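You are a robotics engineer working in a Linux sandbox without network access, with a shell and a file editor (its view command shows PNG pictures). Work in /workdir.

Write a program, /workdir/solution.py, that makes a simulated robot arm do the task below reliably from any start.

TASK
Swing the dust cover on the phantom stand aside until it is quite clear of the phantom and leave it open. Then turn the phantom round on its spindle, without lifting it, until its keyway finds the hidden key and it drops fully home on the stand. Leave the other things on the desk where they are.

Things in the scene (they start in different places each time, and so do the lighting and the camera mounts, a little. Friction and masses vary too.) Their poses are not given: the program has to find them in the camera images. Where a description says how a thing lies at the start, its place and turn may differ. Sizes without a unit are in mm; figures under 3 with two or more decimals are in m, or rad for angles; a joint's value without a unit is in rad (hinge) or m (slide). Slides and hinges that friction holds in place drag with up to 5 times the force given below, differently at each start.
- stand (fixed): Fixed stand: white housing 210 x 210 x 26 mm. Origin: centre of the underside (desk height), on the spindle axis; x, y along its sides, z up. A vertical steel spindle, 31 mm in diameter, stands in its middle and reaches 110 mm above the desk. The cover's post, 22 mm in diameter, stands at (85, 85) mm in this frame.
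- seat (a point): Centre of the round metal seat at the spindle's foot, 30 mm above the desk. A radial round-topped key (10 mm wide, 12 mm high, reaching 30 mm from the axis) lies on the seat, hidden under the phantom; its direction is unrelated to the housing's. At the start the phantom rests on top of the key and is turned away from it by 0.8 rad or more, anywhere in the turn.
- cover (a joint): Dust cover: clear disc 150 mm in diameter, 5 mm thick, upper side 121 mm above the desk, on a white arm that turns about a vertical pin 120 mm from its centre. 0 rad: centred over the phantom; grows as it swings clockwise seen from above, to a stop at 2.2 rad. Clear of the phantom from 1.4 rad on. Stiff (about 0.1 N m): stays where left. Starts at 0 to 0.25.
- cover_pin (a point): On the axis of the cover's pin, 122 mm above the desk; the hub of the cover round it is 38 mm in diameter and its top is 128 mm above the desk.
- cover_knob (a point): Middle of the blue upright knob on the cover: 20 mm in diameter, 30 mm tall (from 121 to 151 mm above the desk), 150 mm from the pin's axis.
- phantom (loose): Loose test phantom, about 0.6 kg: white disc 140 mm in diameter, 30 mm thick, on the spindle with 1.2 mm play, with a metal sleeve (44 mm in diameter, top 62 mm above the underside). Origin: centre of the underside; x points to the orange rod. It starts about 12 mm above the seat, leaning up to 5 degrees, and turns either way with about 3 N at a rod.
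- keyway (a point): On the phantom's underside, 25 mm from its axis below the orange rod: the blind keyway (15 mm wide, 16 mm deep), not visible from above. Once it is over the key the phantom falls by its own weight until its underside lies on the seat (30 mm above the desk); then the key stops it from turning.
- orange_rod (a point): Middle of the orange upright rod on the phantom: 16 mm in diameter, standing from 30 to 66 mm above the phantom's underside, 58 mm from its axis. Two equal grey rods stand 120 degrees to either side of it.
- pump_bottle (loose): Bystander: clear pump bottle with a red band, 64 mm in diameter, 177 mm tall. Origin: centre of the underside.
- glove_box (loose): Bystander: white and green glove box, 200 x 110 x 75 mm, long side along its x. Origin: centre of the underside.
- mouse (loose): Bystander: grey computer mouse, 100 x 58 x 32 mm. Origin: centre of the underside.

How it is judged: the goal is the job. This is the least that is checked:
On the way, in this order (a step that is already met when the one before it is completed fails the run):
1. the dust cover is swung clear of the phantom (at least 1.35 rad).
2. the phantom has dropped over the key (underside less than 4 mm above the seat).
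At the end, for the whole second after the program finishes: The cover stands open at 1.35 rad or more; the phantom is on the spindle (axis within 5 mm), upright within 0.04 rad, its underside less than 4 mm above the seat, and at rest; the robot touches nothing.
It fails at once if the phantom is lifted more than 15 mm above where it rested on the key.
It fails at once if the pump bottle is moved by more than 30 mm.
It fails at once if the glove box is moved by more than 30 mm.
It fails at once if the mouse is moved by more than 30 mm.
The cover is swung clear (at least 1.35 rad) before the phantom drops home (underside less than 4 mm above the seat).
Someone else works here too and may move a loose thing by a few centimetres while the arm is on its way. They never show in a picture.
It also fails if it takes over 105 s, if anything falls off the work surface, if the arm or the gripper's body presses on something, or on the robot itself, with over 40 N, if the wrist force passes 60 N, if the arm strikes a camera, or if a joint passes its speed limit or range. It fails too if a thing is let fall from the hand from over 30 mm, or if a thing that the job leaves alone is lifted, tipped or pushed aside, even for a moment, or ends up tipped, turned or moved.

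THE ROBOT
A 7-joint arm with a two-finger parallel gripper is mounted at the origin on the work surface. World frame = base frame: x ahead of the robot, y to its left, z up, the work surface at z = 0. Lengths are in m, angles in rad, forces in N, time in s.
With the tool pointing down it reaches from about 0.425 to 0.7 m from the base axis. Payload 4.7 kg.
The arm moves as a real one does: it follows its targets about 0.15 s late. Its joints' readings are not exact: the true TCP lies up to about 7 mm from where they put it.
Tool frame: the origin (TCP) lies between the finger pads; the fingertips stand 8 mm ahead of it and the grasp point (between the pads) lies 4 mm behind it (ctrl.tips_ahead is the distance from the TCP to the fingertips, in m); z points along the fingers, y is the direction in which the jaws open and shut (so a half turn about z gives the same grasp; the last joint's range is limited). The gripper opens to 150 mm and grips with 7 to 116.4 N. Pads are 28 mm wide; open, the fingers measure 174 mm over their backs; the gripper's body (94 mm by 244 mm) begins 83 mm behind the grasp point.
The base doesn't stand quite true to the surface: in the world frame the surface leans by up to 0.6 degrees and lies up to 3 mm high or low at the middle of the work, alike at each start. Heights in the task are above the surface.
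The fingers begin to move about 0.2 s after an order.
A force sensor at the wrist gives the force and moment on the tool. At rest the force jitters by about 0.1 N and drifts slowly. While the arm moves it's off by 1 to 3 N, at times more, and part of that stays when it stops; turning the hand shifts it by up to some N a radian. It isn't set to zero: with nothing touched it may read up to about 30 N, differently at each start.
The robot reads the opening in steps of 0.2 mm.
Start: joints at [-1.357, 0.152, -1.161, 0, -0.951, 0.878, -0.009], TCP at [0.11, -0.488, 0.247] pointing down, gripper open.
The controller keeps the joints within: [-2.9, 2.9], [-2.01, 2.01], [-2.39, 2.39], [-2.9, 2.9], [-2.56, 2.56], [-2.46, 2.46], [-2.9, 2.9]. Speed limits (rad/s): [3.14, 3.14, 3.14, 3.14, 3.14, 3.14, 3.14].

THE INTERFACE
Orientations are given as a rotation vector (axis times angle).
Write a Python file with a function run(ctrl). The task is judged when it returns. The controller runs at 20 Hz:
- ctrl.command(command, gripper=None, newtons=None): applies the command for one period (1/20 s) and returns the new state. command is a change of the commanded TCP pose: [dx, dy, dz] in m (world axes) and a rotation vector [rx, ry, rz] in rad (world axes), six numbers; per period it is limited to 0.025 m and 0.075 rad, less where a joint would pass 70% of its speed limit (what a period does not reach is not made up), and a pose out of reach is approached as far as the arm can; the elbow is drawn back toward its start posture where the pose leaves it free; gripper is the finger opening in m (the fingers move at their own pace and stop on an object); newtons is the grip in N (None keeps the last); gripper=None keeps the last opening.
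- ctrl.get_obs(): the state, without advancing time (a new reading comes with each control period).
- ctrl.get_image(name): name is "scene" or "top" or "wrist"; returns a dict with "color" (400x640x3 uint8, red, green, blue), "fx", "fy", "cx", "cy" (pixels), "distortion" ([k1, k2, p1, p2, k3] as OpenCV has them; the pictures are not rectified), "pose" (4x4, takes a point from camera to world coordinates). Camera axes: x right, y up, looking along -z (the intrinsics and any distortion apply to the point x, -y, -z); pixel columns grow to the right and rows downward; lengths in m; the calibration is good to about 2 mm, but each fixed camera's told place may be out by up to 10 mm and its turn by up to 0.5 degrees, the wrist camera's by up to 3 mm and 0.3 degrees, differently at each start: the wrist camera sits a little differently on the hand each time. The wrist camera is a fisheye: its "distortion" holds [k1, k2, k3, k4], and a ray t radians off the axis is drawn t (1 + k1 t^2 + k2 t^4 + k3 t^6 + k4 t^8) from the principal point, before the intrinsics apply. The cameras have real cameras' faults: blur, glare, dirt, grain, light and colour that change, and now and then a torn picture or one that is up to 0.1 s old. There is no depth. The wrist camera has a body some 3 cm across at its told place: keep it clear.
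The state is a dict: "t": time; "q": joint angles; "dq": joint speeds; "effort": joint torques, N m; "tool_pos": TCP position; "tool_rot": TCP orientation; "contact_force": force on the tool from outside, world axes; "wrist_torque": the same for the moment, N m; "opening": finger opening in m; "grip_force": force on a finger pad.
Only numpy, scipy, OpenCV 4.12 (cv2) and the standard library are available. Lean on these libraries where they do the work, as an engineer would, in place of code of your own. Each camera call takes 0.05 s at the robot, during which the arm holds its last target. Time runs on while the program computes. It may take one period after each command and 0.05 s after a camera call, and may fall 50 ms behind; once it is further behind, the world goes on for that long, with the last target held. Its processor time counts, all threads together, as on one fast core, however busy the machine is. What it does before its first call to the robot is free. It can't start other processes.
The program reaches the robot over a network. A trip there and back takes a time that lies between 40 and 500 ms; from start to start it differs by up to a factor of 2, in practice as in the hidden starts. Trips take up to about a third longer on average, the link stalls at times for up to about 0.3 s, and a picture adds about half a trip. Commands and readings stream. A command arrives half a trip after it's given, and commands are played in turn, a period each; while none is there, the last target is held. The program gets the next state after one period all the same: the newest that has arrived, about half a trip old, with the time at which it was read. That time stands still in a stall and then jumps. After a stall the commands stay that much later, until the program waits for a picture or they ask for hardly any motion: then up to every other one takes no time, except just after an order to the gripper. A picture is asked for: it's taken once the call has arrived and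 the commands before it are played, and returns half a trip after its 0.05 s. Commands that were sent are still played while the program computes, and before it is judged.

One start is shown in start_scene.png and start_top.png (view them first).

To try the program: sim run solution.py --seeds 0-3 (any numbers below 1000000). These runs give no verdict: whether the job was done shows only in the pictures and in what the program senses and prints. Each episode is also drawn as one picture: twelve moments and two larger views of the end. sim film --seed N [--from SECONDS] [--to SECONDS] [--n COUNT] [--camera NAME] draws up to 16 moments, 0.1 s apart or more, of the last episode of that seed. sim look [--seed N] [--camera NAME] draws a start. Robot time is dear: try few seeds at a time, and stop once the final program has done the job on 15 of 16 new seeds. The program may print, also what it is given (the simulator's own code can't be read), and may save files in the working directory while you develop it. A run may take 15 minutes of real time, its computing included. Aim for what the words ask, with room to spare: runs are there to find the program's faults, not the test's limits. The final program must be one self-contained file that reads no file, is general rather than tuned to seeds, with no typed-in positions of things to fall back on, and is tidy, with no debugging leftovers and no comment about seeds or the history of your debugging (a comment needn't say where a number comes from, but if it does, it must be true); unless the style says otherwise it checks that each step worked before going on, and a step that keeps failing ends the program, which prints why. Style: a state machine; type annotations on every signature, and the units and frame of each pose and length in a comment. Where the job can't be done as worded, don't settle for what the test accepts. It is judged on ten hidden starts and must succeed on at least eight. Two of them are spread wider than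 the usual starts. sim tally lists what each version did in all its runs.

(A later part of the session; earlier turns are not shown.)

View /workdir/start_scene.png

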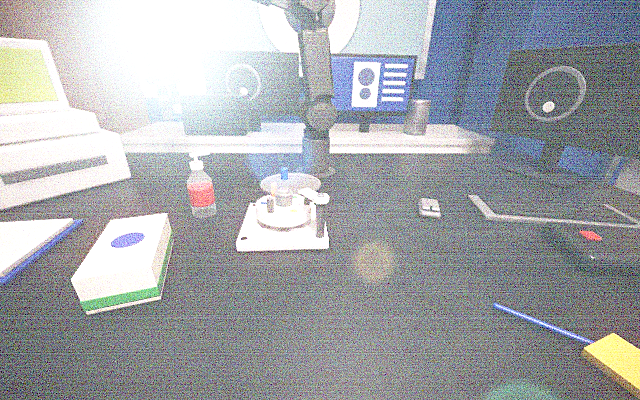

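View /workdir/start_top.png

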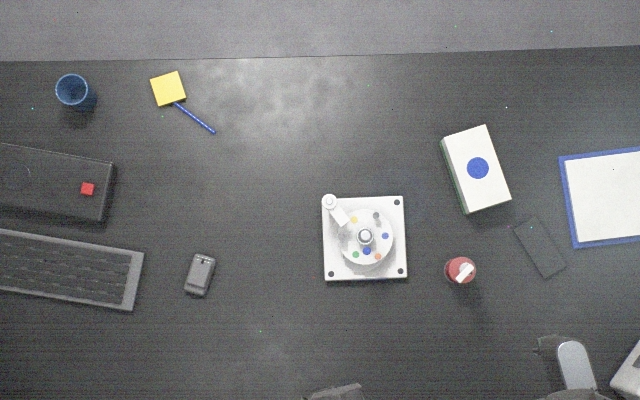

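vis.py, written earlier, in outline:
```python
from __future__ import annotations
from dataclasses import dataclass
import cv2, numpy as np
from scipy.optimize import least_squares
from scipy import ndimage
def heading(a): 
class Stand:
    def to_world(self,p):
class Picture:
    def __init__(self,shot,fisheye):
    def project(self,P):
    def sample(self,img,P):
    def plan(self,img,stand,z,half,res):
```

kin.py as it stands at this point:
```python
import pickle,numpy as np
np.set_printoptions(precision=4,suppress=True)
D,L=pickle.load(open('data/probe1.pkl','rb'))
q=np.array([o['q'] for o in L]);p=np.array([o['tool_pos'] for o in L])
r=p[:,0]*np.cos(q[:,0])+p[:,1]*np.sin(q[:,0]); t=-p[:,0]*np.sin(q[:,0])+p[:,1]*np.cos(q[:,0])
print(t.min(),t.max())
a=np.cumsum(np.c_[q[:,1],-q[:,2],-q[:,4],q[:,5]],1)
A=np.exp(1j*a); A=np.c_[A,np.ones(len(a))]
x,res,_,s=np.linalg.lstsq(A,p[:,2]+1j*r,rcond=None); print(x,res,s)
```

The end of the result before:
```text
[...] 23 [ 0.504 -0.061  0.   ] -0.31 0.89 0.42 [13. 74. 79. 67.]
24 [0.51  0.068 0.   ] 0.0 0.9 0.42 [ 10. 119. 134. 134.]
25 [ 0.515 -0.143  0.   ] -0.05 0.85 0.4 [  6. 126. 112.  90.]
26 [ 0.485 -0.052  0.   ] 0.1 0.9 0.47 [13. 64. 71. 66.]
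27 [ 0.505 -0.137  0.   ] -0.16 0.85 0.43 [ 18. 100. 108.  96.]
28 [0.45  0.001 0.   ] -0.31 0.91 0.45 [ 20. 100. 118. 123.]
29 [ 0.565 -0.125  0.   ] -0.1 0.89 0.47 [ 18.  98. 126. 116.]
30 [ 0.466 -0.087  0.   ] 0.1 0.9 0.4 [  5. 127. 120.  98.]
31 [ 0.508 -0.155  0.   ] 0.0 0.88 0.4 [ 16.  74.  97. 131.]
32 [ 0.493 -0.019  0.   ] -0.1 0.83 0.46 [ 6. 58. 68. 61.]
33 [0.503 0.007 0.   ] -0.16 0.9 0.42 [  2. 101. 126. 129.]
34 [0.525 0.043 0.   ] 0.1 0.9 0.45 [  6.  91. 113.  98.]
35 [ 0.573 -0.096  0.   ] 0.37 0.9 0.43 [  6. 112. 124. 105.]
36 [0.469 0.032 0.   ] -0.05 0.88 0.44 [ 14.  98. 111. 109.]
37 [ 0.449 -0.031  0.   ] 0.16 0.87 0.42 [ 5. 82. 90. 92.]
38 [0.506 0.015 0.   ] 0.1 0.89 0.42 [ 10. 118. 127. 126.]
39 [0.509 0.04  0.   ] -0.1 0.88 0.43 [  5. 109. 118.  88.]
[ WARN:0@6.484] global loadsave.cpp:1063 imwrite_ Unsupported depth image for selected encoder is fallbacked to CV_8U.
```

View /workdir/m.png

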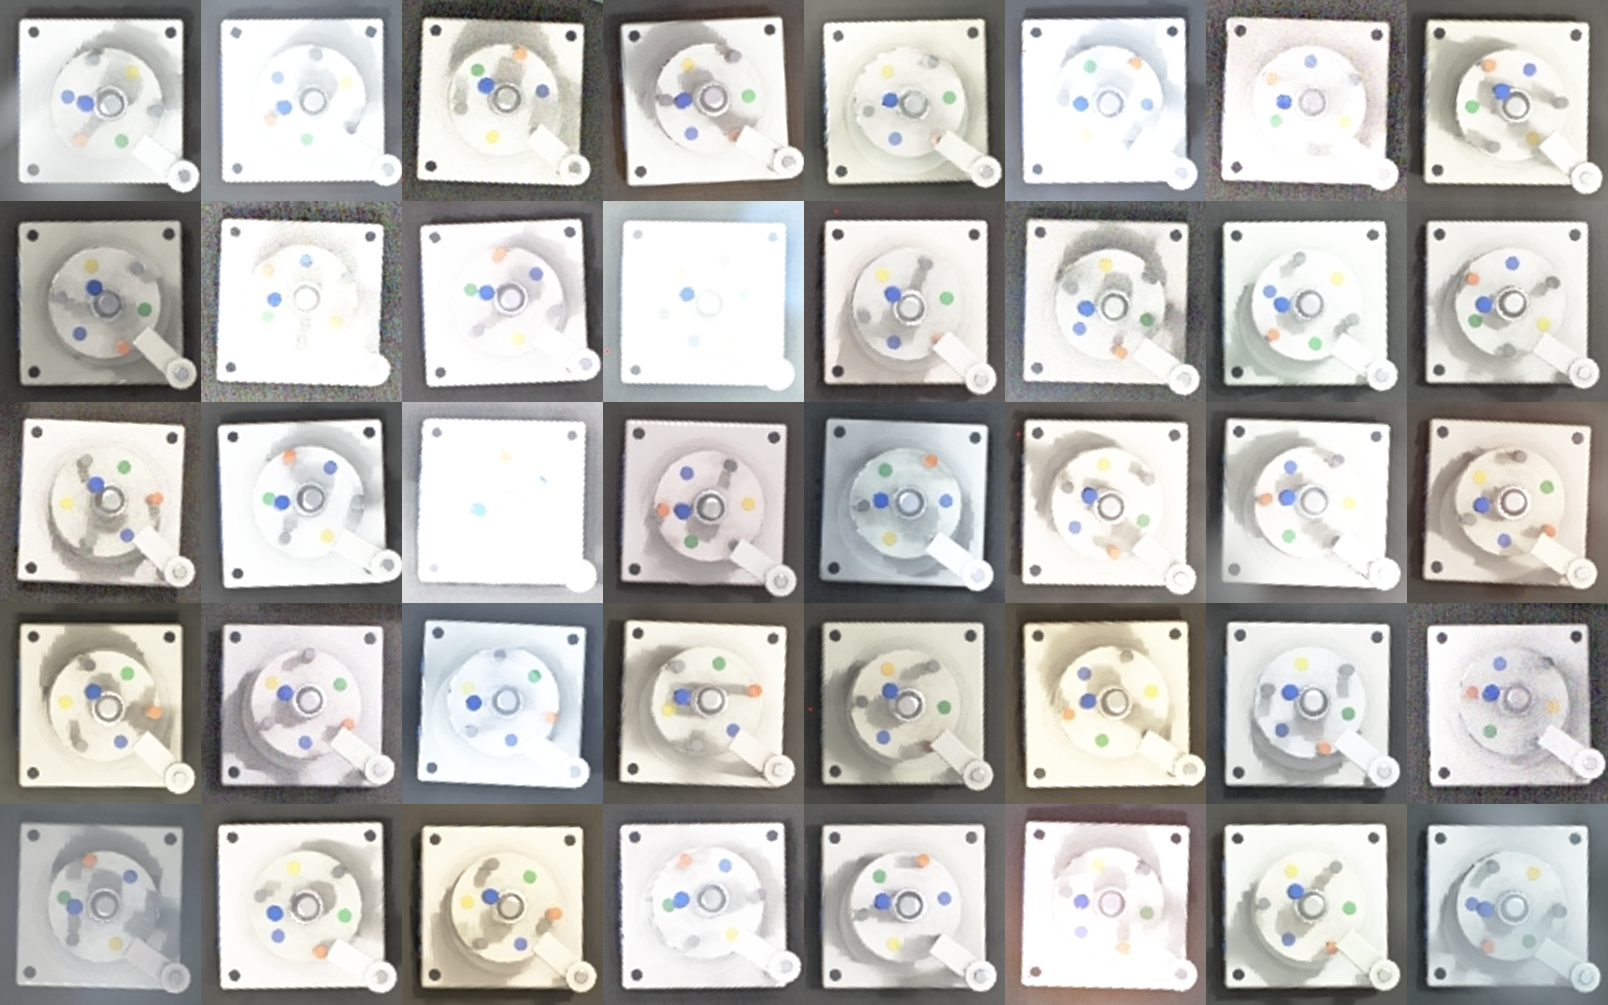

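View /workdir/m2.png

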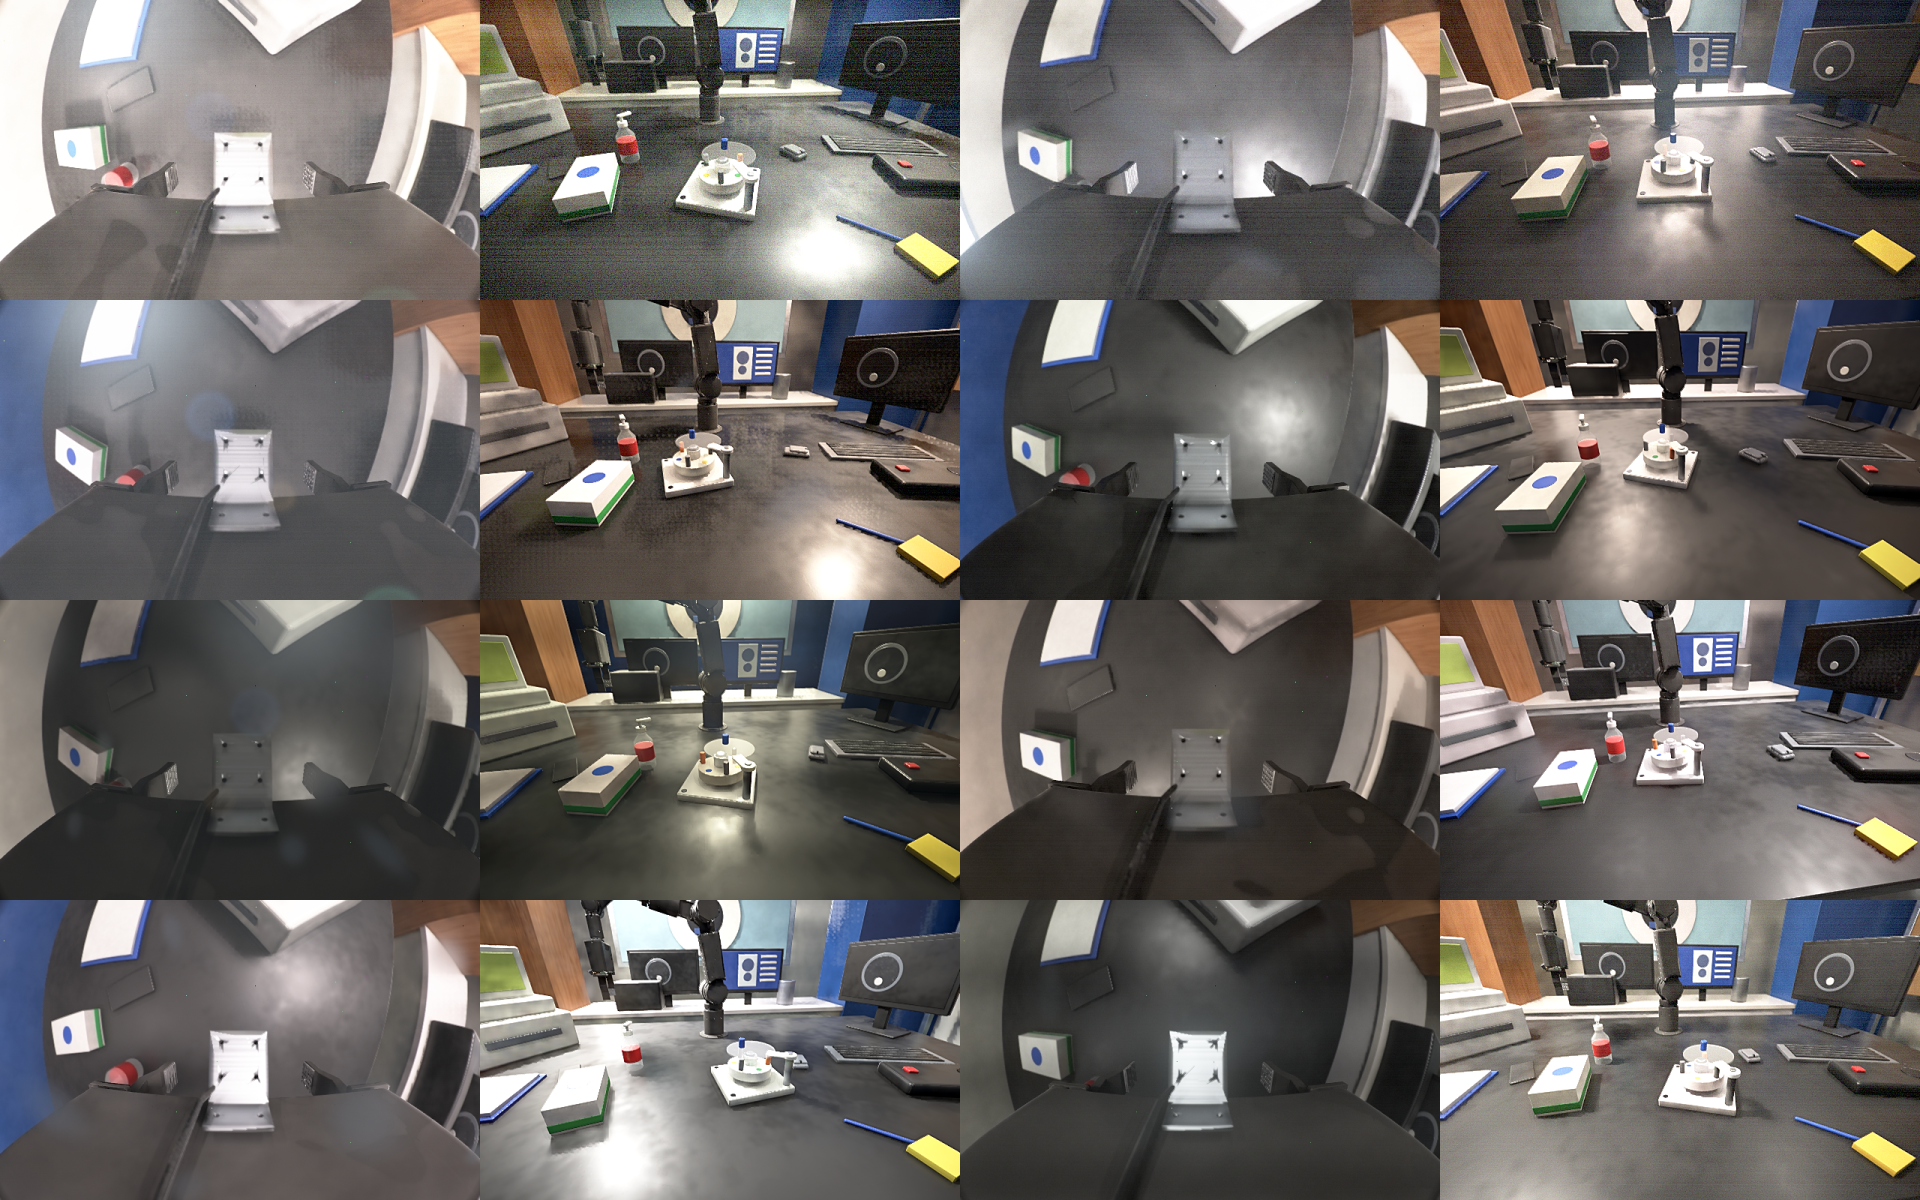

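```bash
cd /workdir; cat >> vis.py <<'E'
CORNERS=np.array([[1,1],[-1,1],[-1,-1],[1,-1]])
def seen(pic,P):
    uv=pic.project(P); u,v=uv[...,0],uv[...,1]
    return (v<235)&~((v>162)&(u>268)&(u<376))
def edge_points(pic,stand,span):
    along=np.linspace(-.095,.095,39); off=np.arange(-span,span+1e-9,0.00025)
    pts=[];nrm=[]
    for k in range(4):
        side=Stand(stand.origin,stand.yaw+k*np.pi/2)
        A,O=np.meshgrid(along,off,indexing='ij')
        P=side.to_world(np.stack([HOUSING_HALF+O,A,np.full_like(A,HOUSING_TOP)],-1))
        g=-ndimage.gaussian_filter(pic.sample(pic.grey,P),(0.6,4),order=(0,1),mode='nearest')
        j=g.argmax(1); peak=g.max(1)
        ok=(j>0)&(j<len(off)-1)&seen(pic,P).all(1)&(peak>0.4*np.median(peak))
        pts.append(P[np.arange(len(j)),j][ok]); nrm.append(np.full(ok.sum(),k))
    return np.concatenate(pts),np.concatenate(nrm)
def drop_to(pic,P,z):
    eye=pic.pose[:3,3]; return eye+(P-eye)*((z-eye[2])/(P[...,2:]-eye[2]))
def fit_square(pic,stand):
    for span in (0.012,0.005):
        P,k=edge_points(pic,stand,span)
        def res(x): return ((drop_to(pic,P,x[2]+HOUSING_TOP)-x[:3])*heading(x[3]+k*np.pi/2)).sum(1)-HOUSING_HALF
        f=least_squares(res,np.r_[stand.origin,stand.yaw],loss='cauchy',f_scale=0.0005)
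        stand=Stand(f.x[:3],f.x[3])
    return stand,[int((abs(f.fun[k==i])<.001).sum()) for i in range(4)]
MARKS=[(0,.058,.066,(1,0,-1)),(np.pi/3,.045,.03,(-.6,-.4,1)),(np.pi,.045,.03,(.6,.4,-1)),(-np.pi/3,.045,.03,(-.6,1,-.4))]
def phantom_angle(pics,stands,z=.042):
    ang=np.radians(np.arange(360)); sc=[]
    for a,r,h,c in MARKS:
        t=0
        for p,s in zip(pics,stands):
            img=cv2.GaussianBlur(p.color@np.float32(c),(0,0),2.5)
            v=p.sample(img,s.to_world(r*heading(ang+a)+[0,0,z+h])[None])[0]
            t=t+v-np.median(v)
        sc.append(t)
    sc=np.array(sc); i=sc.sum(0).argmax()
    return ang[i],sc[:,i]
E
cat > probe2.py <<'E'
import sys; sys.path.insert(0,'/workdir')
from vis import *
import pickle
from scipy.spatial.transform import Rotation as R
def run(ctrl):
    np.set_printoptions(precision=4,suppress=True,linewidth=150)
    D=[];L=[]
    try: main(ctrl,D,L)
    finally: pickle.dump((D,L),open('data/probe2.pkl','wb'))
def main(ctrl,D,L):
    def snap(n):
        im=ctrl.get_image(n); o=ctrl.get_obs(); D.append((n,im,o)); return Picture(im,n=='wrist')
    S=dict(p=np.zeros(3),y=0,tag='')
    def step(p,y,g=None,n=None):
        o=ctrl.command(np.r_[p-S['p'],0,0,y-S['y']],gripper=g,newtons=n); S['p']=np.array(p);S['y']=y
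        L.append(dict(o,cmd=np.r_[p,y],tag=S['tag'])); return o
    def hold(T,g=None,n=None):
        for k in range(int(T*20)): o=step(S['p'],S['y'],g,n)
        return o
    def go(P,Y,T):
        p,y=S['p'],S['y']
        for s in (1-np.cos(np.linspace(0,np.pi,int(T*20)+1)[1:]))/2: step(p+(P-p)*s,y+(Y-y)*s)
    hold(.2,0.0,7)
    top=snap('top'); snap('scene')
    st,v=find_square(top,Stand(np.array([.55,0,0]),0),0.3,np.radians(np.arange(-45,45,3)))
    o=hold(.5); print(o['tool_pos'],o['tool_rot'])
    S['p']=np.array([.11,-.488,.247]); S['y']=1.7936
    go(np.array([.3,-.42,.27]),2.3,1.5)
    def survey(st,ys):
        ps=[];ss=[]
        for y in ys:
            P=st.to_world([-.13,y,.235]); go(P,st.yaw+np.pi,.7+np.linalg.norm(P-S['p'])/.2); o=hold(.5)
            p=snap('wrist'); snap('wrist'); s,v=find_square(p,st,.04,np.radians(np.arange(-6,7,2))); s,n=fit_square(p,s); print(s,v,n,o['tool_pos']-P)
            ps.append(p);ss.append(s); st=s
        return ps,ss,Stand(np.mean([s.origin for s in ss],0),np.mean([s.yaw for s in ss]))
    ps,ss,st=survey(st,[-.075,.075]); print(phantom_angle(ps,ss))
    def cov(th,z):
        a=1.25*np.pi-th; return st.to_world(np.array([.085,.085,z+.008])+.15*heading(a)),st.yaw+a
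    S['tag']='cover'
    go(*cov(-.25,.19),1.5); go(*cov(-.25,.132),1.2); hold(.3)
    f0=L[-1]['contact_force']
    for th in np.arange(-.25,1.75,.02):
        o=step(*cov(th,.132))
        if np.linalg.norm(o['contact_force']-f0)>20: print('jam'); return
    hold(.5); go(*cov(1.68,.132),.4); go(*cov(1.68,.2),.8); S['tag']=''
    ps,ss,st=survey(st,[.075,-.075]); a,sc=phantom_angle(ps,ss); print(a,sc); snap('scene')
    q1=np.arctan2(st.origin[1],st.origin[0])
    W=.04
    lo=q1+np.pi-2.7
    c=[((a+k*2*np.pi/3+st.yaw+f-lo)%(2*np.pi),a+k*2*np.pi/3,f) for k in range(3) for f in (0,np.pi)]
    d,a0,f=min(c); y0=lo+d; print(d,a0,f)
    def rod(t,z,back=0):
        return st.to_world(.058*heading(a0+t)+(W/2-.008-back)*heading(a0+t+np.pi/2)+[0,0,z+.008]),y0+t
    hold(.1,W,7); go(*rod(0,.17,.012),2.8); S['tag']='down'; go(*rod(0,.125,.012),1);hold(.5); f0=L[-1]['contact_force']
    for z in np.arange(.125,.086,-.001):
        o=step(*rod(0,z,.012))
        if np.linalg.norm(o['contact_force']-f0)>10: print('jam'); return
    hold(.6); f0=L[-1]['contact_force']; S['tag']='turn'; snap('scene')
    go(*rod(0,z),1.5)
    for t in np.arange(0,5.5-d,.008):
        o=step(*rod(t,z))
        if np.linalg.norm(o['contact_force']-f0)>14 or o['opening']>W+.006: print('stop',t); break
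    S['tag']='hold'; hold(2); snap('scene'); S['tag']='back'; go(*rod(t,z,.016),1.5); hold(.5); go(*rod(t,.17,.016),1.2); S['tag']=''
    go(st.to_world([-.05,0,.235]),st.yaw+np.pi,2.5)
    ps,ss,st=survey(st,[.075,-.075]); print(phantom_angle(ps,ss,.03)); snap('scene')
E
python3 -c "
from vis import *
import pickle
D,L=pickle.load(open('data/probe1.pkl','rb'))
for i in (5,8):
    p=Picture(D[i][1],True); s,v=find_square(p,Stand(np.array([.574,-.088,0]),.1),.04,np.radians(np.arange(-6,7,2))); print(s,v); s,n=fit_square(p,s); print(s,n,phantom_angle([p],[s]))
"
```

```text
Stand(origin=array([ 0.57474043, -0.07033784,  0.        ]), yaw=np.float64(0.1)) 0.3974958658218384
Stand(origin=array([ 0.57146141, -0.07213217, -0.00751871]), yaw=np.float64(0.055001201278336756)) [37, 32, 1, 28] (np.float64(1.0471975511965976), array([ 6.7661552, 41.838726 , 27.241356 , 24.800133 ], dtype=float32))
Stand(origin=array([ 0.57052958, -0.07319439,  0.        ]), yaw=np.float64(0.06509341496011342)) 0.506532609462738
Stand(origin=array([ 0.57155752, -0.07253401, -0.00829727]), yaw=np.float64(0.05558636975927666)) [36, 33, 2, 26] (np.float64(1.0471975511965976), array([ 6.5430717, 46.774364 , 24.536768 , 26.902672 ], dtype=float32))
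```

```bash
cd /workdir; sim run probe2.py --seeds 0; cat > plot.py <<'E'
import pickle,sys,numpy as np,cv2
def plot(series,t,fn,W=1500,H=170):
    out=[]
    for name,v in series:
        v=np.asarray(v,float).reshape(len(t),-1); im=np.full((H,W,3),255,np.uint8); lo,hi=v.min(),v.max()+1e-9
        X=lambda a:((a-t[0])/(t[-1]-t[0])*(W-1))
        for s in range(int(t[0])+1,int(t[-1])+1):
            cv2.line(im,(int(X(s)),0),(int(X(s)),H),(230,230,230))
            if s%2==0: cv2.putText(im,str(s),(int(X(s)),H-3),0,.35,(90,90,90))
        if lo<0<hi: y=int(H-5-(0-lo)/(hi-lo)*(H-10)); cv2.line(im,(0,y),(W,y),(180,180,180))
        for k in range(v.shape[1]):
            cv2.polylines(im,[np.c_[X(t),H-5-(v[:,k]-lo)/(hi-lo)*(H-10)].astype(np.int32)],False,[(0,0,220),(0,150,0),(220,0,0),(0,0,0)][k%4],1,cv2.LINE_AA)
        cv2.putText(im,f'{name} [{lo:.3f},{hi:.3f}]',(5,14),0,.5,(0,0,0)); im[-1]=0; out.append(im)
    cv2.imwrite(fn,np.vstack(out))
E
python3 -c "
from plot import *
D,L=pickle.load(open('data/probe2.pkl','rb'))
L=[o for o in L if o['t']>9]
g=lambda k:np.array([o[k] for o in L])
t=g('t');F=g('contact_force');F=F-F[0];y=g('cmd')[:,3];e=(g('tool_pos')-g('cmd')[:,:3])*1e3
tool=lambda F:np.c_[F[:,0]*np.cos(y)+F[:,1]*np.sin(y),-F[:,0]*np.sin(y)+F[:,1]*np.cos(y),F[:,2]]
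plot([('F',F),('Ftool',tool(F)),('T',tool(g('wrist_torque'))),('err',tool(e).clip(-8,8)),('open',g('opening').clip(.035,.1)),('grip',g('grip_force')),('yaw',y),('z',g('tool_pos')[:,2])],t,'m.png')
im=[d[1]['color'][...,::-1] for d in D[2:]]; print([d[0] for d in D[2:]])
im=[im[i] for i in (0,2,4,6,9,10,11,13)]
cv2.imwrite('m2.png',np.vstack([np.hstack(im[i:i+2]) for i in range(0,8,2)]))
"
```

View /workdir/m.png

View /workdir/m2.png

```text
seed 0: ran (66.28 s, 0.13 s of it while the program computed)
  peaks (forces smoothed over 0.04 s; joint_speed as a share of its limit): {'wrist_N': 6.83, 'joint_speed': 0.45}
  printed:
    [ 0.1092 -0.4834  0.2384] [-1.9576 -2.4422 -0.0235]
    Stand(origin=array([ 0.594 ,  0.0078, -0.0048]), yaw=np.float64(-0.34056240322254033)) 0.8488873243331909 [37, 31, 18, 35] [ 0.0004 -0.0003 -0.0005]
    Stand(origin=array([ 0.5938,  0.0078, -0.0051]), yaw=np.float64(-0.33626066873017857)) 0.8223068714141846 [28, 38, 16, 33] [ 0.0003  0.0009 -0.0004]
    (np.float64(2.234021442552742), array([42.5448, 45.9123, 52.9821, 28.0439], dtype=float32))
    Stand(origin=array([ 0.594 ,  0.0078, -0.0054]), yaw=np.float64(-0.3371123635928093)) 0.8693298101425171 [34, 38, 16, 36] [ 0.0009  0.0008 -0.0002]
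    Stand(origin=array([ 0.5939,  0.0076, -0.0042]), yaw=np.float64(-0.3408324367425838)) 0.9365341663360596 [37, 38, 17, 38] [ 0.0005  0.0015 -0.0005]
    2.234021442552742 [ 89.075  104.6464 103.4918  64.4308]
    0.39331578090880814 4.328416544945937 3.141592653589793
    stop 3.104
    Stand(origin=array([ 0.5939,  0.0079, -0.0046]), yaw=np.float64(-0.33681551919695324)) 0.8687540292739868 [34, 37, 16, 38] [ 0.0007 -0.0003 -0.0005]
    Stand(origin=array([ 0.594 ,  0.0076, -0.0041]), yaw=np.float64(-0.341264845199451)) 0.9374896287918091 [36, 38, 17, 38] [ 0.0006  0.0014 -0.0005]
    (np.float64(5.3930673886624785), array([142.177 ,  33.1026,  34.2054,  60.5167], dtype=float32))
seed 0 drawn, picture: /workdir/pics/film_2_0.png
1 run
['wrist', 'wrist', 'wrist', 'wrist', 'wrist', 'wrist', 'wrist', 'wrist', 'scene', 'scene', 'scene', 'wrist', 'wrist', 'wrist', 'wrist', 'scene']
```

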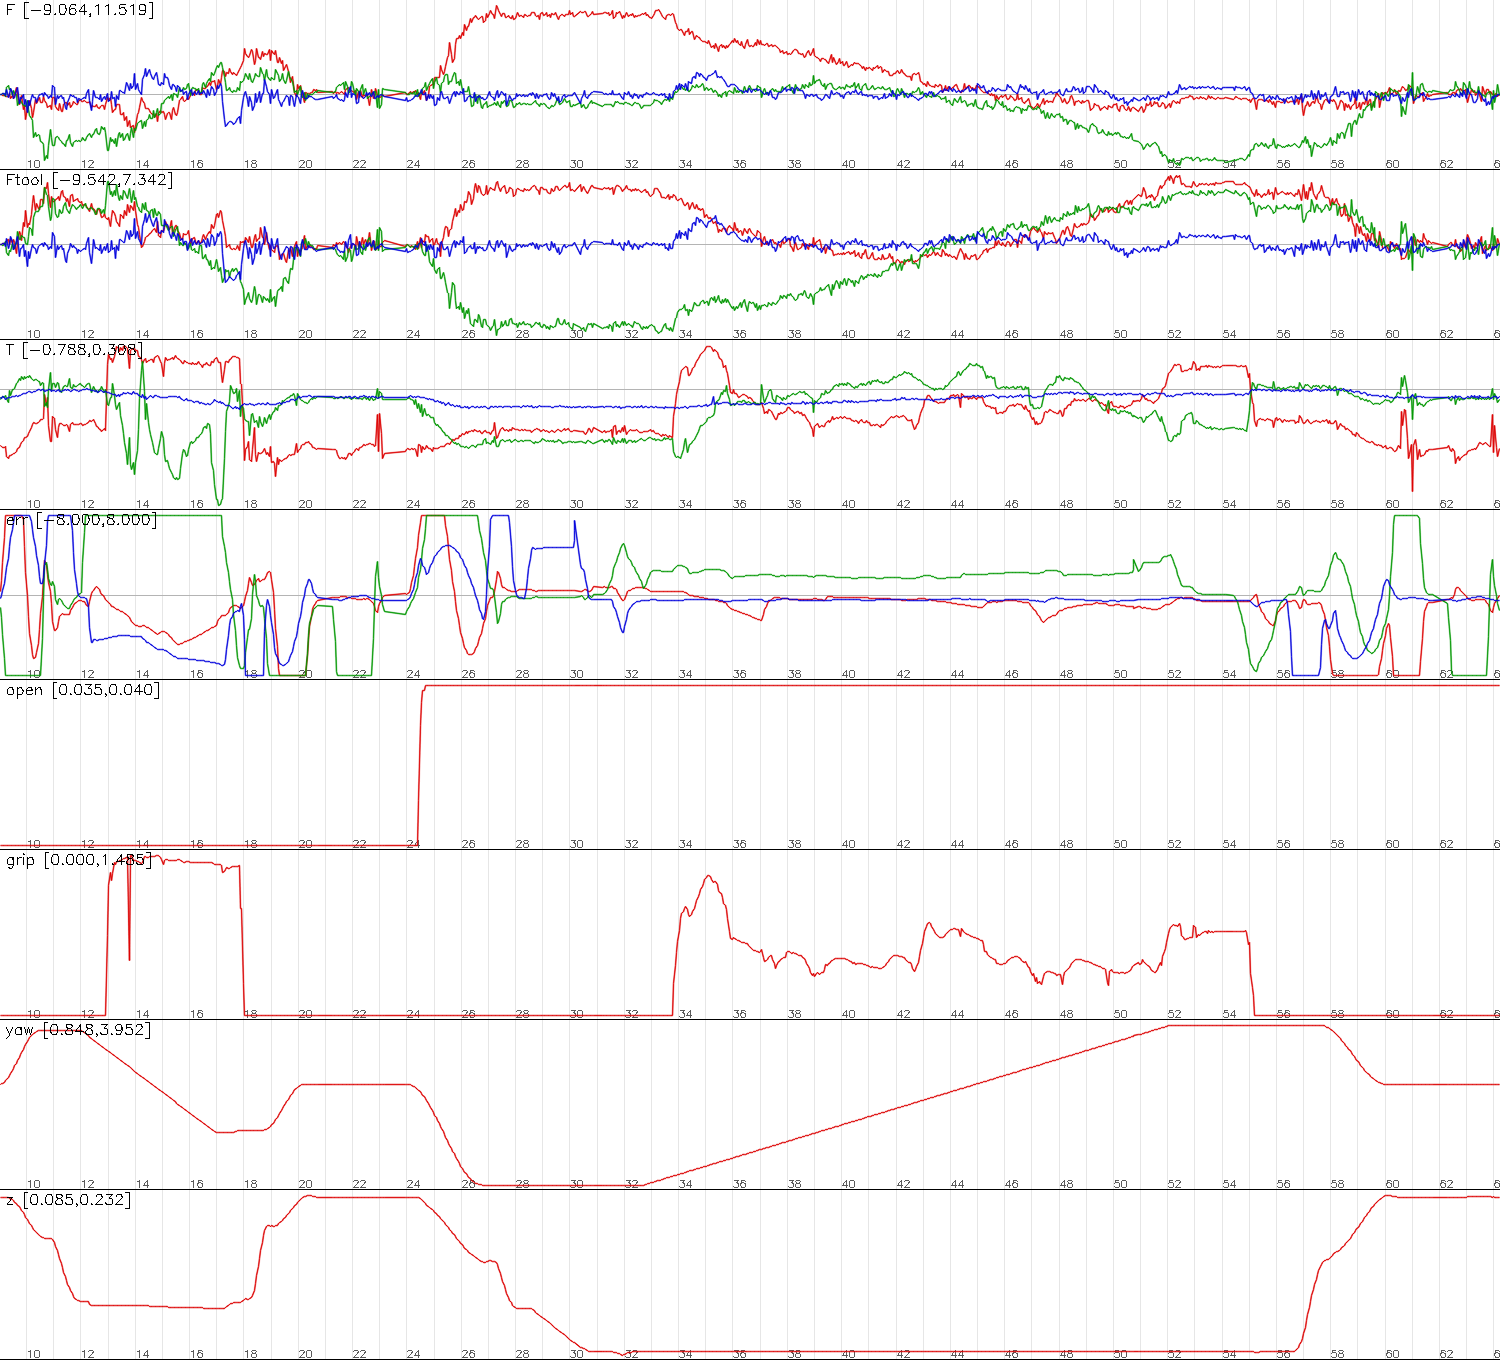

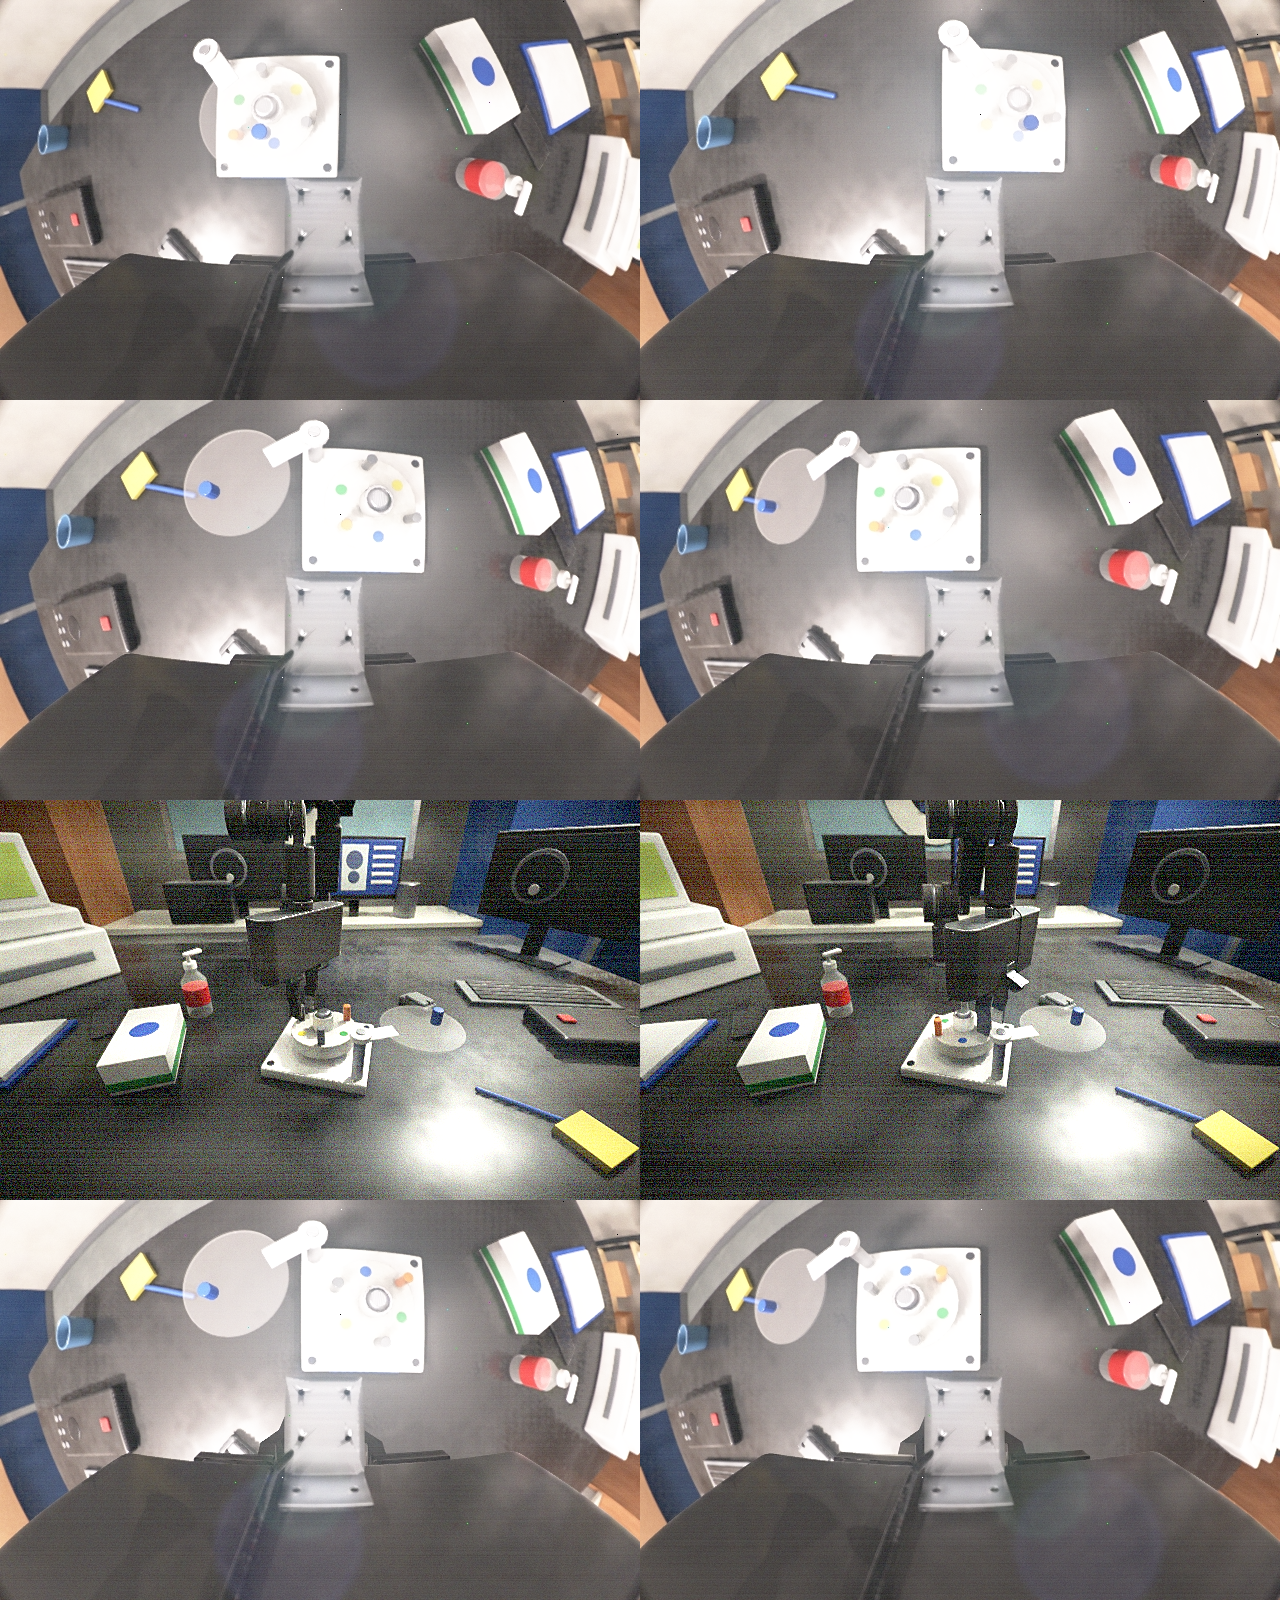

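```bash
cd /workdir; python3 -c "
from plot import *
np.set_printoptions(precision=4,suppress=True,linewidth=190)
D,L=pickle.load(open('data/probe2.pkl','rb'))
for o in L:
    if 11.6<o['t']<12.8 or (12.8<o['t']<18.2 and int(o['t']*20)%4==0): print(round(o['t'],2),o['cmd'],o['tool_pos'],o['q'],round(o['grip_force'],2),o['contact_force'].round(1))
for o in L[:40:2]: print(round(o['t'],2),o['cmd'],o['tool_pos'],o['q'])
"
cat > t2.py <<'E'
from vis import *
import pickle
np.set_printoptions(precision=2,suppress=True,linewidth=190)
D,L=pickle.load(open('data/probe2.pkl','rb'))
W=[Picture(d[1],True) for d in D if d[0]=='wrist']
S=[fit_square(p,Stand(np.array([.594,.008,-.005]),-.34))[0] for p in W]
def blob(p,s,img,c,z):
    g=np.arange(-.02,.0201,.0005);X,Y=np.meshgrid(g,g);P=np.stack([X+c[0],Y+c[1],0*X+z],-1)
    v=p.sample(img,s.to_world(P)); k=(np.hypot(X,Y)<.009).astype(np.float32); k=k/k.sum()
    r=cv2.filter2D(cv2.GaussianBlur(v,(0,0),4),-1,k); j,i=np.unravel_index(r.argmax(),r.shape)
    m=np.hypot(X-X[j,i],Y-Y[j,i]); w=np.clip(v-np.median(v[(m>.011)&(m<.014)]),0,None)*(m<.012)
    return (P*w[...,None]).sum((0,1))/w.sum()
def tri(ps,ss,pts):
    A=0;b=0
    for p,s,x in zip(ps,ss,pts):
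        e=Stand(np.zeros(3),-s.yaw).to_world(p.pose[:3,3]-s.origin); d=x-e;d/=np.linalg.norm(d);M=np.eye(3)-np.outer(d,d);A=A+M;b=b+M@e
    return np.linalg.solve(A,b)
for i,j in((0,2),(1,3),(4,6),(5,7),(8,10),(9,11)):
    ps=[W[i],W[j]];ss=[S[i],S[j]];a,_=phantom_angle(ps,ss)
    print(i,j,round(a,2),end=' ')
    for m,r,h,c in MARKS[1:]:
        x=tri(ps,ss,[blob(p,s,p.color@np.float32(c),r*heading(a+m),.072) for p,s in zip(ps,ss)]); print(x*1e3,end=' ')
    for c in CORNERS[1:]:
        x=tri(ps,ss,[blob(p,s,-p.grey,c*.088,.026) for p,s in zip(ps,ss)]) 
    print()
E
python3 t2.py
```

```text
11.62 [ 0.5873 -0.0365  0.1353  3.8386] [ 0.5878 -0.0347  0.1441] [-0.0665  0.4034 -1.1082 -0.0004 -0.8198  0.8105 -0.7667] 0.0 [ -2.    1.9 -14.4]
11.68 [ 0.5873 -0.0365  0.135   3.8386] [ 0.5878 -0.0351  0.1415] [-0.0672  0.4041 -1.1131 -0.0004 -0.8186  0.8061 -0.7667] 0.0 [ -1.7   1.4 -14.7]
11.72 [ 0.5873 -0.0365  0.135   3.8386] [ 0.5878 -0.0354  0.1393] [-0.0677  0.4048 -1.1173 -0.0004 -0.8176  0.8023 -0.7667] 0.0 [ -1.2   1.9 -14.5]
11.78 [ 0.5873 -0.0365  0.135   3.8386] [ 0.5877 -0.0357  0.1375] [-0.0682  0.4053 -1.1206 -0.0004 -0.8167  0.7993 -0.7667] 0.0 [ -1.4   2.  -14.8]
11.82 [ 0.5873 -0.0365  0.135   3.8386] [ 0.5877 -0.0359  0.1362] [-0.0686  0.4057 -1.1231 -0.0004 -0.8161  0.797  -0.7667] 0.0 [ -1.7   2.1 -14.9]
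11.88 [ 0.5873 -0.0365  0.135   3.8386] [ 0.5877 -0.0361  0.1354] [-0.0688  0.4059 -1.1247 -0.0004 -0.8157  0.7955 -0.7667] 0.0 [ -1.6   2.  -15.4]
11.93 [ 0.5873 -0.0365  0.135   3.8386] [ 0.5878 -0.0362  0.135 ] [-0.069   0.406  -1.1255 -0.0004 -0.8155  0.7946 -0.7667] 0.0 [ -1.3   2.1 -14.9]
11.97 [ 0.5873 -0.0365  0.135   3.8386] [ 0.5879 -0.0363  0.1348] [-0.0692  0.406  -1.1258 -0.0004 -0.8154  0.7942 -0.7667] 0.0 [ -1.1   2.  -15.1]
12.03 [ 0.5873 -0.0365  0.135   3.8386] [ 0.5879 -0.0363  0.1348] [-0.0692  0.406  -1.126  -0.0004 -0.8153  0.7939 -0.7667] 0.0 [ -1.3   2.1 -15.1]
12.07 [ 0.5854 -0.0342  0.135   3.8186] [ 0.5879 -0.0364  0.1347] [-0.0693  0.406  -1.126  -0.0004 -0.8153  0.7938 -0.7667] 0.0 [ -1.2   2.5 -15. ]
12.12 [ 0.5836 -0.0318  0.135   3.7986] [ 0.5879 -0.0364  0.1347] [-0.0693  0.406  -1.1261 -0.0004 -0.8154  0.7937 -0.7667] 0.0 [ -1.1   2.1 -14.9]
12.18 [ 0.5818 -0.0295  0.135   3.7786] [ 0.5879 -0.0364  0.1347] [-0.0693  0.406  -1.1261 -0.0004 -0.8153  0.7936 -0.7667] 0.0 [ -1.2   2.1 -15. ]
12.22 [ 0.58   -0.027   0.135   3.7586] [ 0.588  -0.0364  0.1347] [-0.0693  0.406  -1.1263 -0.0004 -0.8153  0.7934 -0.7648] 0.0 [ -1.4   2.5 -14.3]
12.28 [ 0.5783 -0.0246  0.135   3.7386] [ 0.5877 -0.0364  0.1339] [-0.0693  0.4057 -1.1283 -0.0004 -0.8152  0.7919 -0.7559] 0.0 [ -1.4   3.  -13.8]
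12.32 [ 0.5766 -0.0221  0.135   3.7186] [ 0.5866 -0.0361  0.1318] [-0.069   0.4053 -1.1334 -0.0004 -0.8153  0.7891 -0.7405] 0.0 [ -1.2   3.  -15.3]
12.38 [ 0.575  -0.0195  0.135   3.6986] [ 0.5848 -0.0355  0.1303] [-0.0682  0.4029 -1.1399 -0.0004 -0.8154  0.7871 -0.7211] 0.0 [ -2.    2.5 -16.5]
12.43 [ 0.5734 -0.017   0.135   3.6786] [ 0.5835 -0.0346  0.1303] [-0.0668  0.3984 -1.1456 -0.0005 -0.8159  0.7849 -0.6996] 0.0 [ -1.8   2.9 -15.4]
12.47 [ 0.5719 -0.0144  0.135   3.6586] [ 0.5821 -0.0333  0.1305] [-0.0648  0.3934 -1.1513 -0.0004 -0.8172  0.7819 -0.6767] 0.0 [ -1.9   3.  -13.9]
12.53 [ 0.5705 -0.0118  0.135   3.6386] [ 0.5804 -0.0316  0.1305] [-0.0621  0.3885 -1.1574 -0.0004 -0.8189  0.7793 -0.6532] 0.0 [ -1.9   3.6 -14.9]
12.57 [ 0.5691 -0.0091  0.135   3.6186] [ 0.5787 -0.0296  0.1305] [-0.0587  0.3836 -1.1634 -0.0004 -0.8205  0.7767 -0.6293] 0.0 [ -1.7   3.6 -14.8]
12.62 [ 0.5677 -0.0064  0.135   3.5986] [ 0.5771 -0.0272  0.1305] [-0.0547  0.3789 -1.1692 -0.0004 -0.8221  0.7741 -0.6052] 0.0 [ -2.1   3.  -14.8]
12.68 [ 0.5664 -0.0037  0.135   3.5786] [ 0.5756 -0.0245  0.1305] [-0.0502  0.3743 -1.1747 -0.0004 -0.8236  0.7716 -0.5809] 0.0 [ -2.1   3.  -15.1]
12.72 [ 0.5652 -0.001   0.135   3.5586] [ 0.5741 -0.0218  0.1306] [-0.0456  0.3698 -1.18   -0.0004 -0.8251  0.7692 -0.5565] 0.0 [ -1.9   3.3 -14.4]
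12.78 [0.564  0.0018 0.135  3.5386] [ 0.5727 -0.0191  0.1306] [-0.0411  0.3656 -1.1851 -0.0004 -0.8265  0.7669 -0.532 ] 0.0 [ -1.7   3.9 -15.4]
12.82 [0.5629 0.0045 0.135  3.5186] [ 0.5713 -0.0164  0.1306] [-0.0365  0.3615 -1.19   -0.0004 -0.8278  0.7648 -0.5074] 0.0 [ -1.8   3.5 -14.8]
13.03 [0.5589 0.0159 0.135  3.4386] [ 0.5667 -0.007   0.1308] [-0.0187  0.347  -1.2072 -0.0023 -0.8323  0.7561 -0.4072] 1.2 [ -1.1   0.8 -15.3]
13.22 [0.5559 0.0275 0.135  3.3586] [ 0.5634 -0.0007  0.1308] [-0.0027  0.3357 -1.2207 -0.0087 -0.8361  0.748  -0.2977] 1.42 [ -2.3   1.8 -14.8]
13.43 [0.5537 0.0393 0.135  3.2786] [0.5592 0.0109 0.131 ] [ 0.0181  0.3274 -1.2303 -0.0088 -0.8388  0.747  -0.1957] 1.43 [ -1.6   3.1 -14. ]
13.62 [0.5526 0.0512 0.135  3.1986] [0.5561 0.0226 0.131 ] [ 0.0393  0.3223 -1.2362 -0.0088 -0.8412  0.7464 -0.0946] 1.46 [ -3.7   2.3 -14.3]
13.82 [0.5524 0.0632 0.135  3.1186] [0.5542 0.0346 0.1309] [ 0.0609  0.3207 -1.2383 -0.0088 -0.8423  0.7466  0.0023] 1.48 [ -4.6   3.  -13. ]
14.03 [0.5531 0.0752 0.135  3.0386] [0.5532 0.0466 0.1309] [ 0.0826  0.3207 -1.2383 -0.0087 -0.8423  0.7466  0.0961] 1.43 [ -4.4   3.5 -13.8]
14.22 [0.5548 0.0871 0.135  2.9586] [0.5527 0.0584 0.1309] [ 0.1039  0.3209 -1.238  -0.0088 -0.8418  0.7459  0.2014] 1.41 [ -0.7   4.7 -14.5]
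14.43 [0.5575 0.0988 0.135  2.8786] [0.5531 0.0701 0.1303] [ 0.1247  0.3276 -1.231  -0.0087 -0.842   0.7472  0.3106] 1.46 [ -2.1   4.7 -12.2]
14.62 [0.5611 0.1102 0.135  2.7986] [0.5547 0.0818 0.13  ] [ 0.1449  0.3391 -1.2179 -0.0086 -0.8393  0.7542  0.4104] 1.47 [ -3.    5.  -12.3]
14.82 [0.5656 0.1213 0.135  2.7186] [0.5574 0.0937 0.1296] [ 0.1642  0.3538 -1.201  -0.0075 -0.8352  0.7624  0.5056] 1.48 [ -3.8   6.2 -12.2]
15.03 [0.5709 0.1321 0.135  2.6386] [0.5618 0.1079 0.1295] [ 0.1821  0.3714 -1.1797 -0.0005 -0.8291  0.7711  0.6019] 1.4 [ -2.5   7.  -13.1]
15.22 [0.5771 0.1423 0.135  2.5586] [0.5663 0.1187 0.1293] [ 0.199   0.3917 -1.1552 -0.0005 -0.8233  0.7831  0.6924] 1.44 [ -2.6   7.8 -12.7]
15.43 [0.5841 0.1521 0.135  2.4786] [0.5719 0.129  0.1289] [ 0.2144  0.4149 -1.1273 -0.0004 -0.8163  0.7963  0.7866] 1.43 [ -2.    8.2 -13.2]
15.62 [0.5919 0.1612 0.135  2.3986] [0.5785 0.1394 0.1287] [ 0.2289  0.4404 -1.0958 -0.0004 -0.8081  0.8111  0.8801] 1.44 [ -1.2   8.9 -13.6]
15.82 [0.6003 0.1697 0.135  2.3186] [0.5862 0.1503 0.1287] [ 0.2436  0.4682 -1.0607 -0.0004 -0.7984  0.827   0.9721] 1.42 [ -1.3   8.7 -14.2]
16.02 [0.6095 0.1775 0.135  2.2386] [0.5944 0.16   0.1286] [ 0.2557  0.498  -1.0224 -0.0004 -0.7883  0.8455  1.0624] 1.42 [ -0.4   8.  -14. ]
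16.23 [0.6192 0.1846 0.135  2.1586] [0.6032 0.1689 0.1285] [ 0.266   0.53   -0.981  -0.0004 -0.7772  0.866   1.151 ] 1.42 [  0.2   8.8 -14.3]
16.43 [0.6294 0.1908 0.135  2.0786] [0.6127 0.177  0.1285] [ 0.2744  0.5638 -0.9366 -0.0004 -0.7651  0.8887  1.238 ] 1.42 [ -0.4   8.3 -14.2]
16.62 [0.6401 0.1962 0.135  1.9986] [0.6227 0.1843 0.1284] [ 0.281   0.5994 -0.8892 -0.0004 -0.7519  0.9137  1.3241] 1.42 [  0.7   9.4 -14.8]
16.82 [0.6512 0.2008 0.135  1.9186] [0.633  0.1907 0.1283] [ 0.2858  0.6367 -0.8389 -0.0003 -0.7375  0.9414  1.4088] 1.41 [  1.4  10.9 -13.4]
17.02 [0.6598 0.2036 0.135  1.8586] [0.6439 0.1961 0.1282] [ 0.2888  0.6757 -0.7858 -0.     -0.7216  0.9717  1.4889] 1.4 [  0.7  11.8 -13.2]
17.23 [0.6598 0.2036 0.135  1.8586] [0.6547 0.2    0.128 ] [ 0.2897  0.7126 -0.7354 -0.     -0.7049  1.0006  1.561 ] 1.33 [  2.7  11.6 -15.4]
17.43 [0.6598 0.2036 0.135  1.8586] [0.6581 0.2013 0.1309] [ 0.2904  0.7192 -0.7202 -0.0005 -0.7003  1.0095  1.5774] 1.36 [  2.3   8.8 -18. ]
17.62 [0.6576 0.2029 0.135  1.874 ] [0.6597 0.2025 0.1332] [ 0.2914  0.7192 -0.7158 -0.0005 -0.6982  1.0113  1.5835] 1.37 [  2.4   8.5 -18.3]
17.82 [0.6529 0.2014 0.135  1.9067] [0.66   0.2025 0.1334] [ 0.2913  0.7191 -0.7155 -0.0006 -0.6976  1.0115  1.5705] 1.39 [  2.8   8.5 -17.3]
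18.02 [0.6526 0.2013 0.1408 1.9086] [0.6595 0.203  0.1363] [ 0.2922  0.7018 -0.7347 -0.0004 -0.6986  0.9967  1.5382] 0.0 [  5.5  10.3 -14.3]
0.0 [0. 0. 0. 0.] [ 0.1092 -0.4829  0.2374] [-1.3615  0.159  -1.1717  0.0045 -0.9564  0.8752 -0.0093]
0.09 [0. 0. 0. 0.] [ 0.1094 -0.4835  0.2386] [-1.3616  0.1579 -1.1703  0.0044 -0.956   0.8751 -0.0094]
0.81 [0. 0. 0. 0.] [ 0.1092 -0.4835  0.2386] [-1.3618  0.158  -1.1704  0.0044 -0.9561  0.8752 -0.0093]
0.91 [0. 0. 0. 0.] [ 0.1091 -0.4832  0.238 ] [-1.3619  0.1585 -1.1711  0.0044 -0.9562  0.8752 -0.0093]
1.01 [0. 0. 0. 0.] [ 0.1092 -0.4833  0.2383] [-1.3619  0.1583 -1.1707  0.0044 -0.9562  0.8752 -0.0093]
1.11 [0. 0. 0. 0.] [ 0.1092 -0.4834  0.2384] [-1.3619  0.1581 -1.1705  0.0044 -0.9561  0.8752 -0.0093]
1.21 [0. 0. 0. 0.] [ 0.1091 -0.4832  0.2381] [-1.3619  0.1584 -1.171   0.0044 -0.9562  0.8752 -0.0093]
1.31 [ 0.1105 -0.4878  0.2471  1.795 ] [ 0.1092 -0.4833  0.2383] [-1.3619  0.1583 -1.1707  0.0044 -0.9562  0.8752 -0.0093]
1.41 [ 0.1146 -0.4863  0.2476  1.806 ] [ 0.1092 -0.4834  0.2384] [-1.3619  0.1582 -1.1706  0.0044 -0.9561  0.8752 -0.0093]
1.51 [ 0.1227 -0.4834  0.2485  1.8275] [ 0.1092 -0.4833  0.2382] [-1.3619  0.1584 -1.1709  0.0044 -0.9562  0.8752 -0.0093]
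1.61 [ 0.1344 -0.4793  0.25    1.8586] [ 0.1105 -0.483   0.2382] [-1.3588  0.1583 -1.1708  0.0042 -0.9562  0.8752 -0.0099]
1.71 [ 0.1492 -0.474   0.2517  1.898 ] [ 0.1171 -0.4815  0.2395] [-1.3448  0.1559 -1.1706  0.0037 -0.9562  0.8752 -0.0133]
1.81 [ 0.1664 -0.4678  0.2538  1.9438] [ 0.1269 -0.4792  0.2435] [-1.3231  0.1511 -1.1669  0.0021 -0.9562  0.8781 -0.0186]
1.91 [ 0.1852 -0.4611  0.2561  1.9942] [ 0.1404 -0.4758  0.2475] [-1.2944  0.147  -1.1627  0.0014 -0.9562  0.881  -0.0255]
2.01 [ 0.205  -0.454   0.2585  2.0468] [ 0.1566 -0.471   0.2504] [-1.2603  0.1449 -1.1584  0.0013 -0.9562  0.8843 -0.0338]
2.11 [ 0.2248 -0.4469  0.2609  2.0994] [ 0.1745 -0.4649  0.2527] [-1.2221  0.1449 -1.1532  0.0013 -0.9562  0.8885 -0.0431]
2.21 [ 0.2436 -0.4402  0.2632  2.1498] [ 0.1937 -0.4579  0.2564] [-1.1812  0.1449 -1.1452  0.0014 -0.9562  0.894  -0.0531]
2.31 [ 0.2608 -0.434   0.2653  2.1956] [ 0.213  -0.4501  0.2607] [-1.1392  0.1464 -1.1338  0.0014 -0.9562  0.9022 -0.0637]
2.41 [ 0.2756 -0.4287  0.267   2.235 ] [ 0.2314 -0.4413  0.2631] [-1.0984  0.1529 -1.1212  0.0014 -0.9559  0.9133 -0.0743]
2.51 [ 0.2873 -0.4246  0.2685  2.2661] [ 0.249  -0.4336  0.2654] [-1.0599  0.1617 -1.1069  0.0014 -0.9535  0.9245 -0.0848]
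0 2 2.23 [-32.93  -4.7  134.45] [ 33.01 -38.46  72.1 ] [20.07 46.16 76.12] 
1 3 2.23 [-32.74  -4.85 133.89] [ 32.79 -38.34  72.68] [20.19 46.09 75.67] 
4 6 2.23 [-46.77  -8.38  73.93] [ 32.56 -37.95  73.73] [19.8  46.03 76.52] 
5 7 2.23 [-46.79  -8.44  73.87] [ 32.65 -38.07  73.59] [19.84 46.06 76.14] 
8 10 5.39 [50.74  7.81 73.81] [-29.64  37.94  77.2 ] [-15.42 -46.67  70.24] 
9 11 5.39 [50.88  7.92 73.41] [-29.58  38.07  76.81] [-15.45 -46.6   70.38]
```

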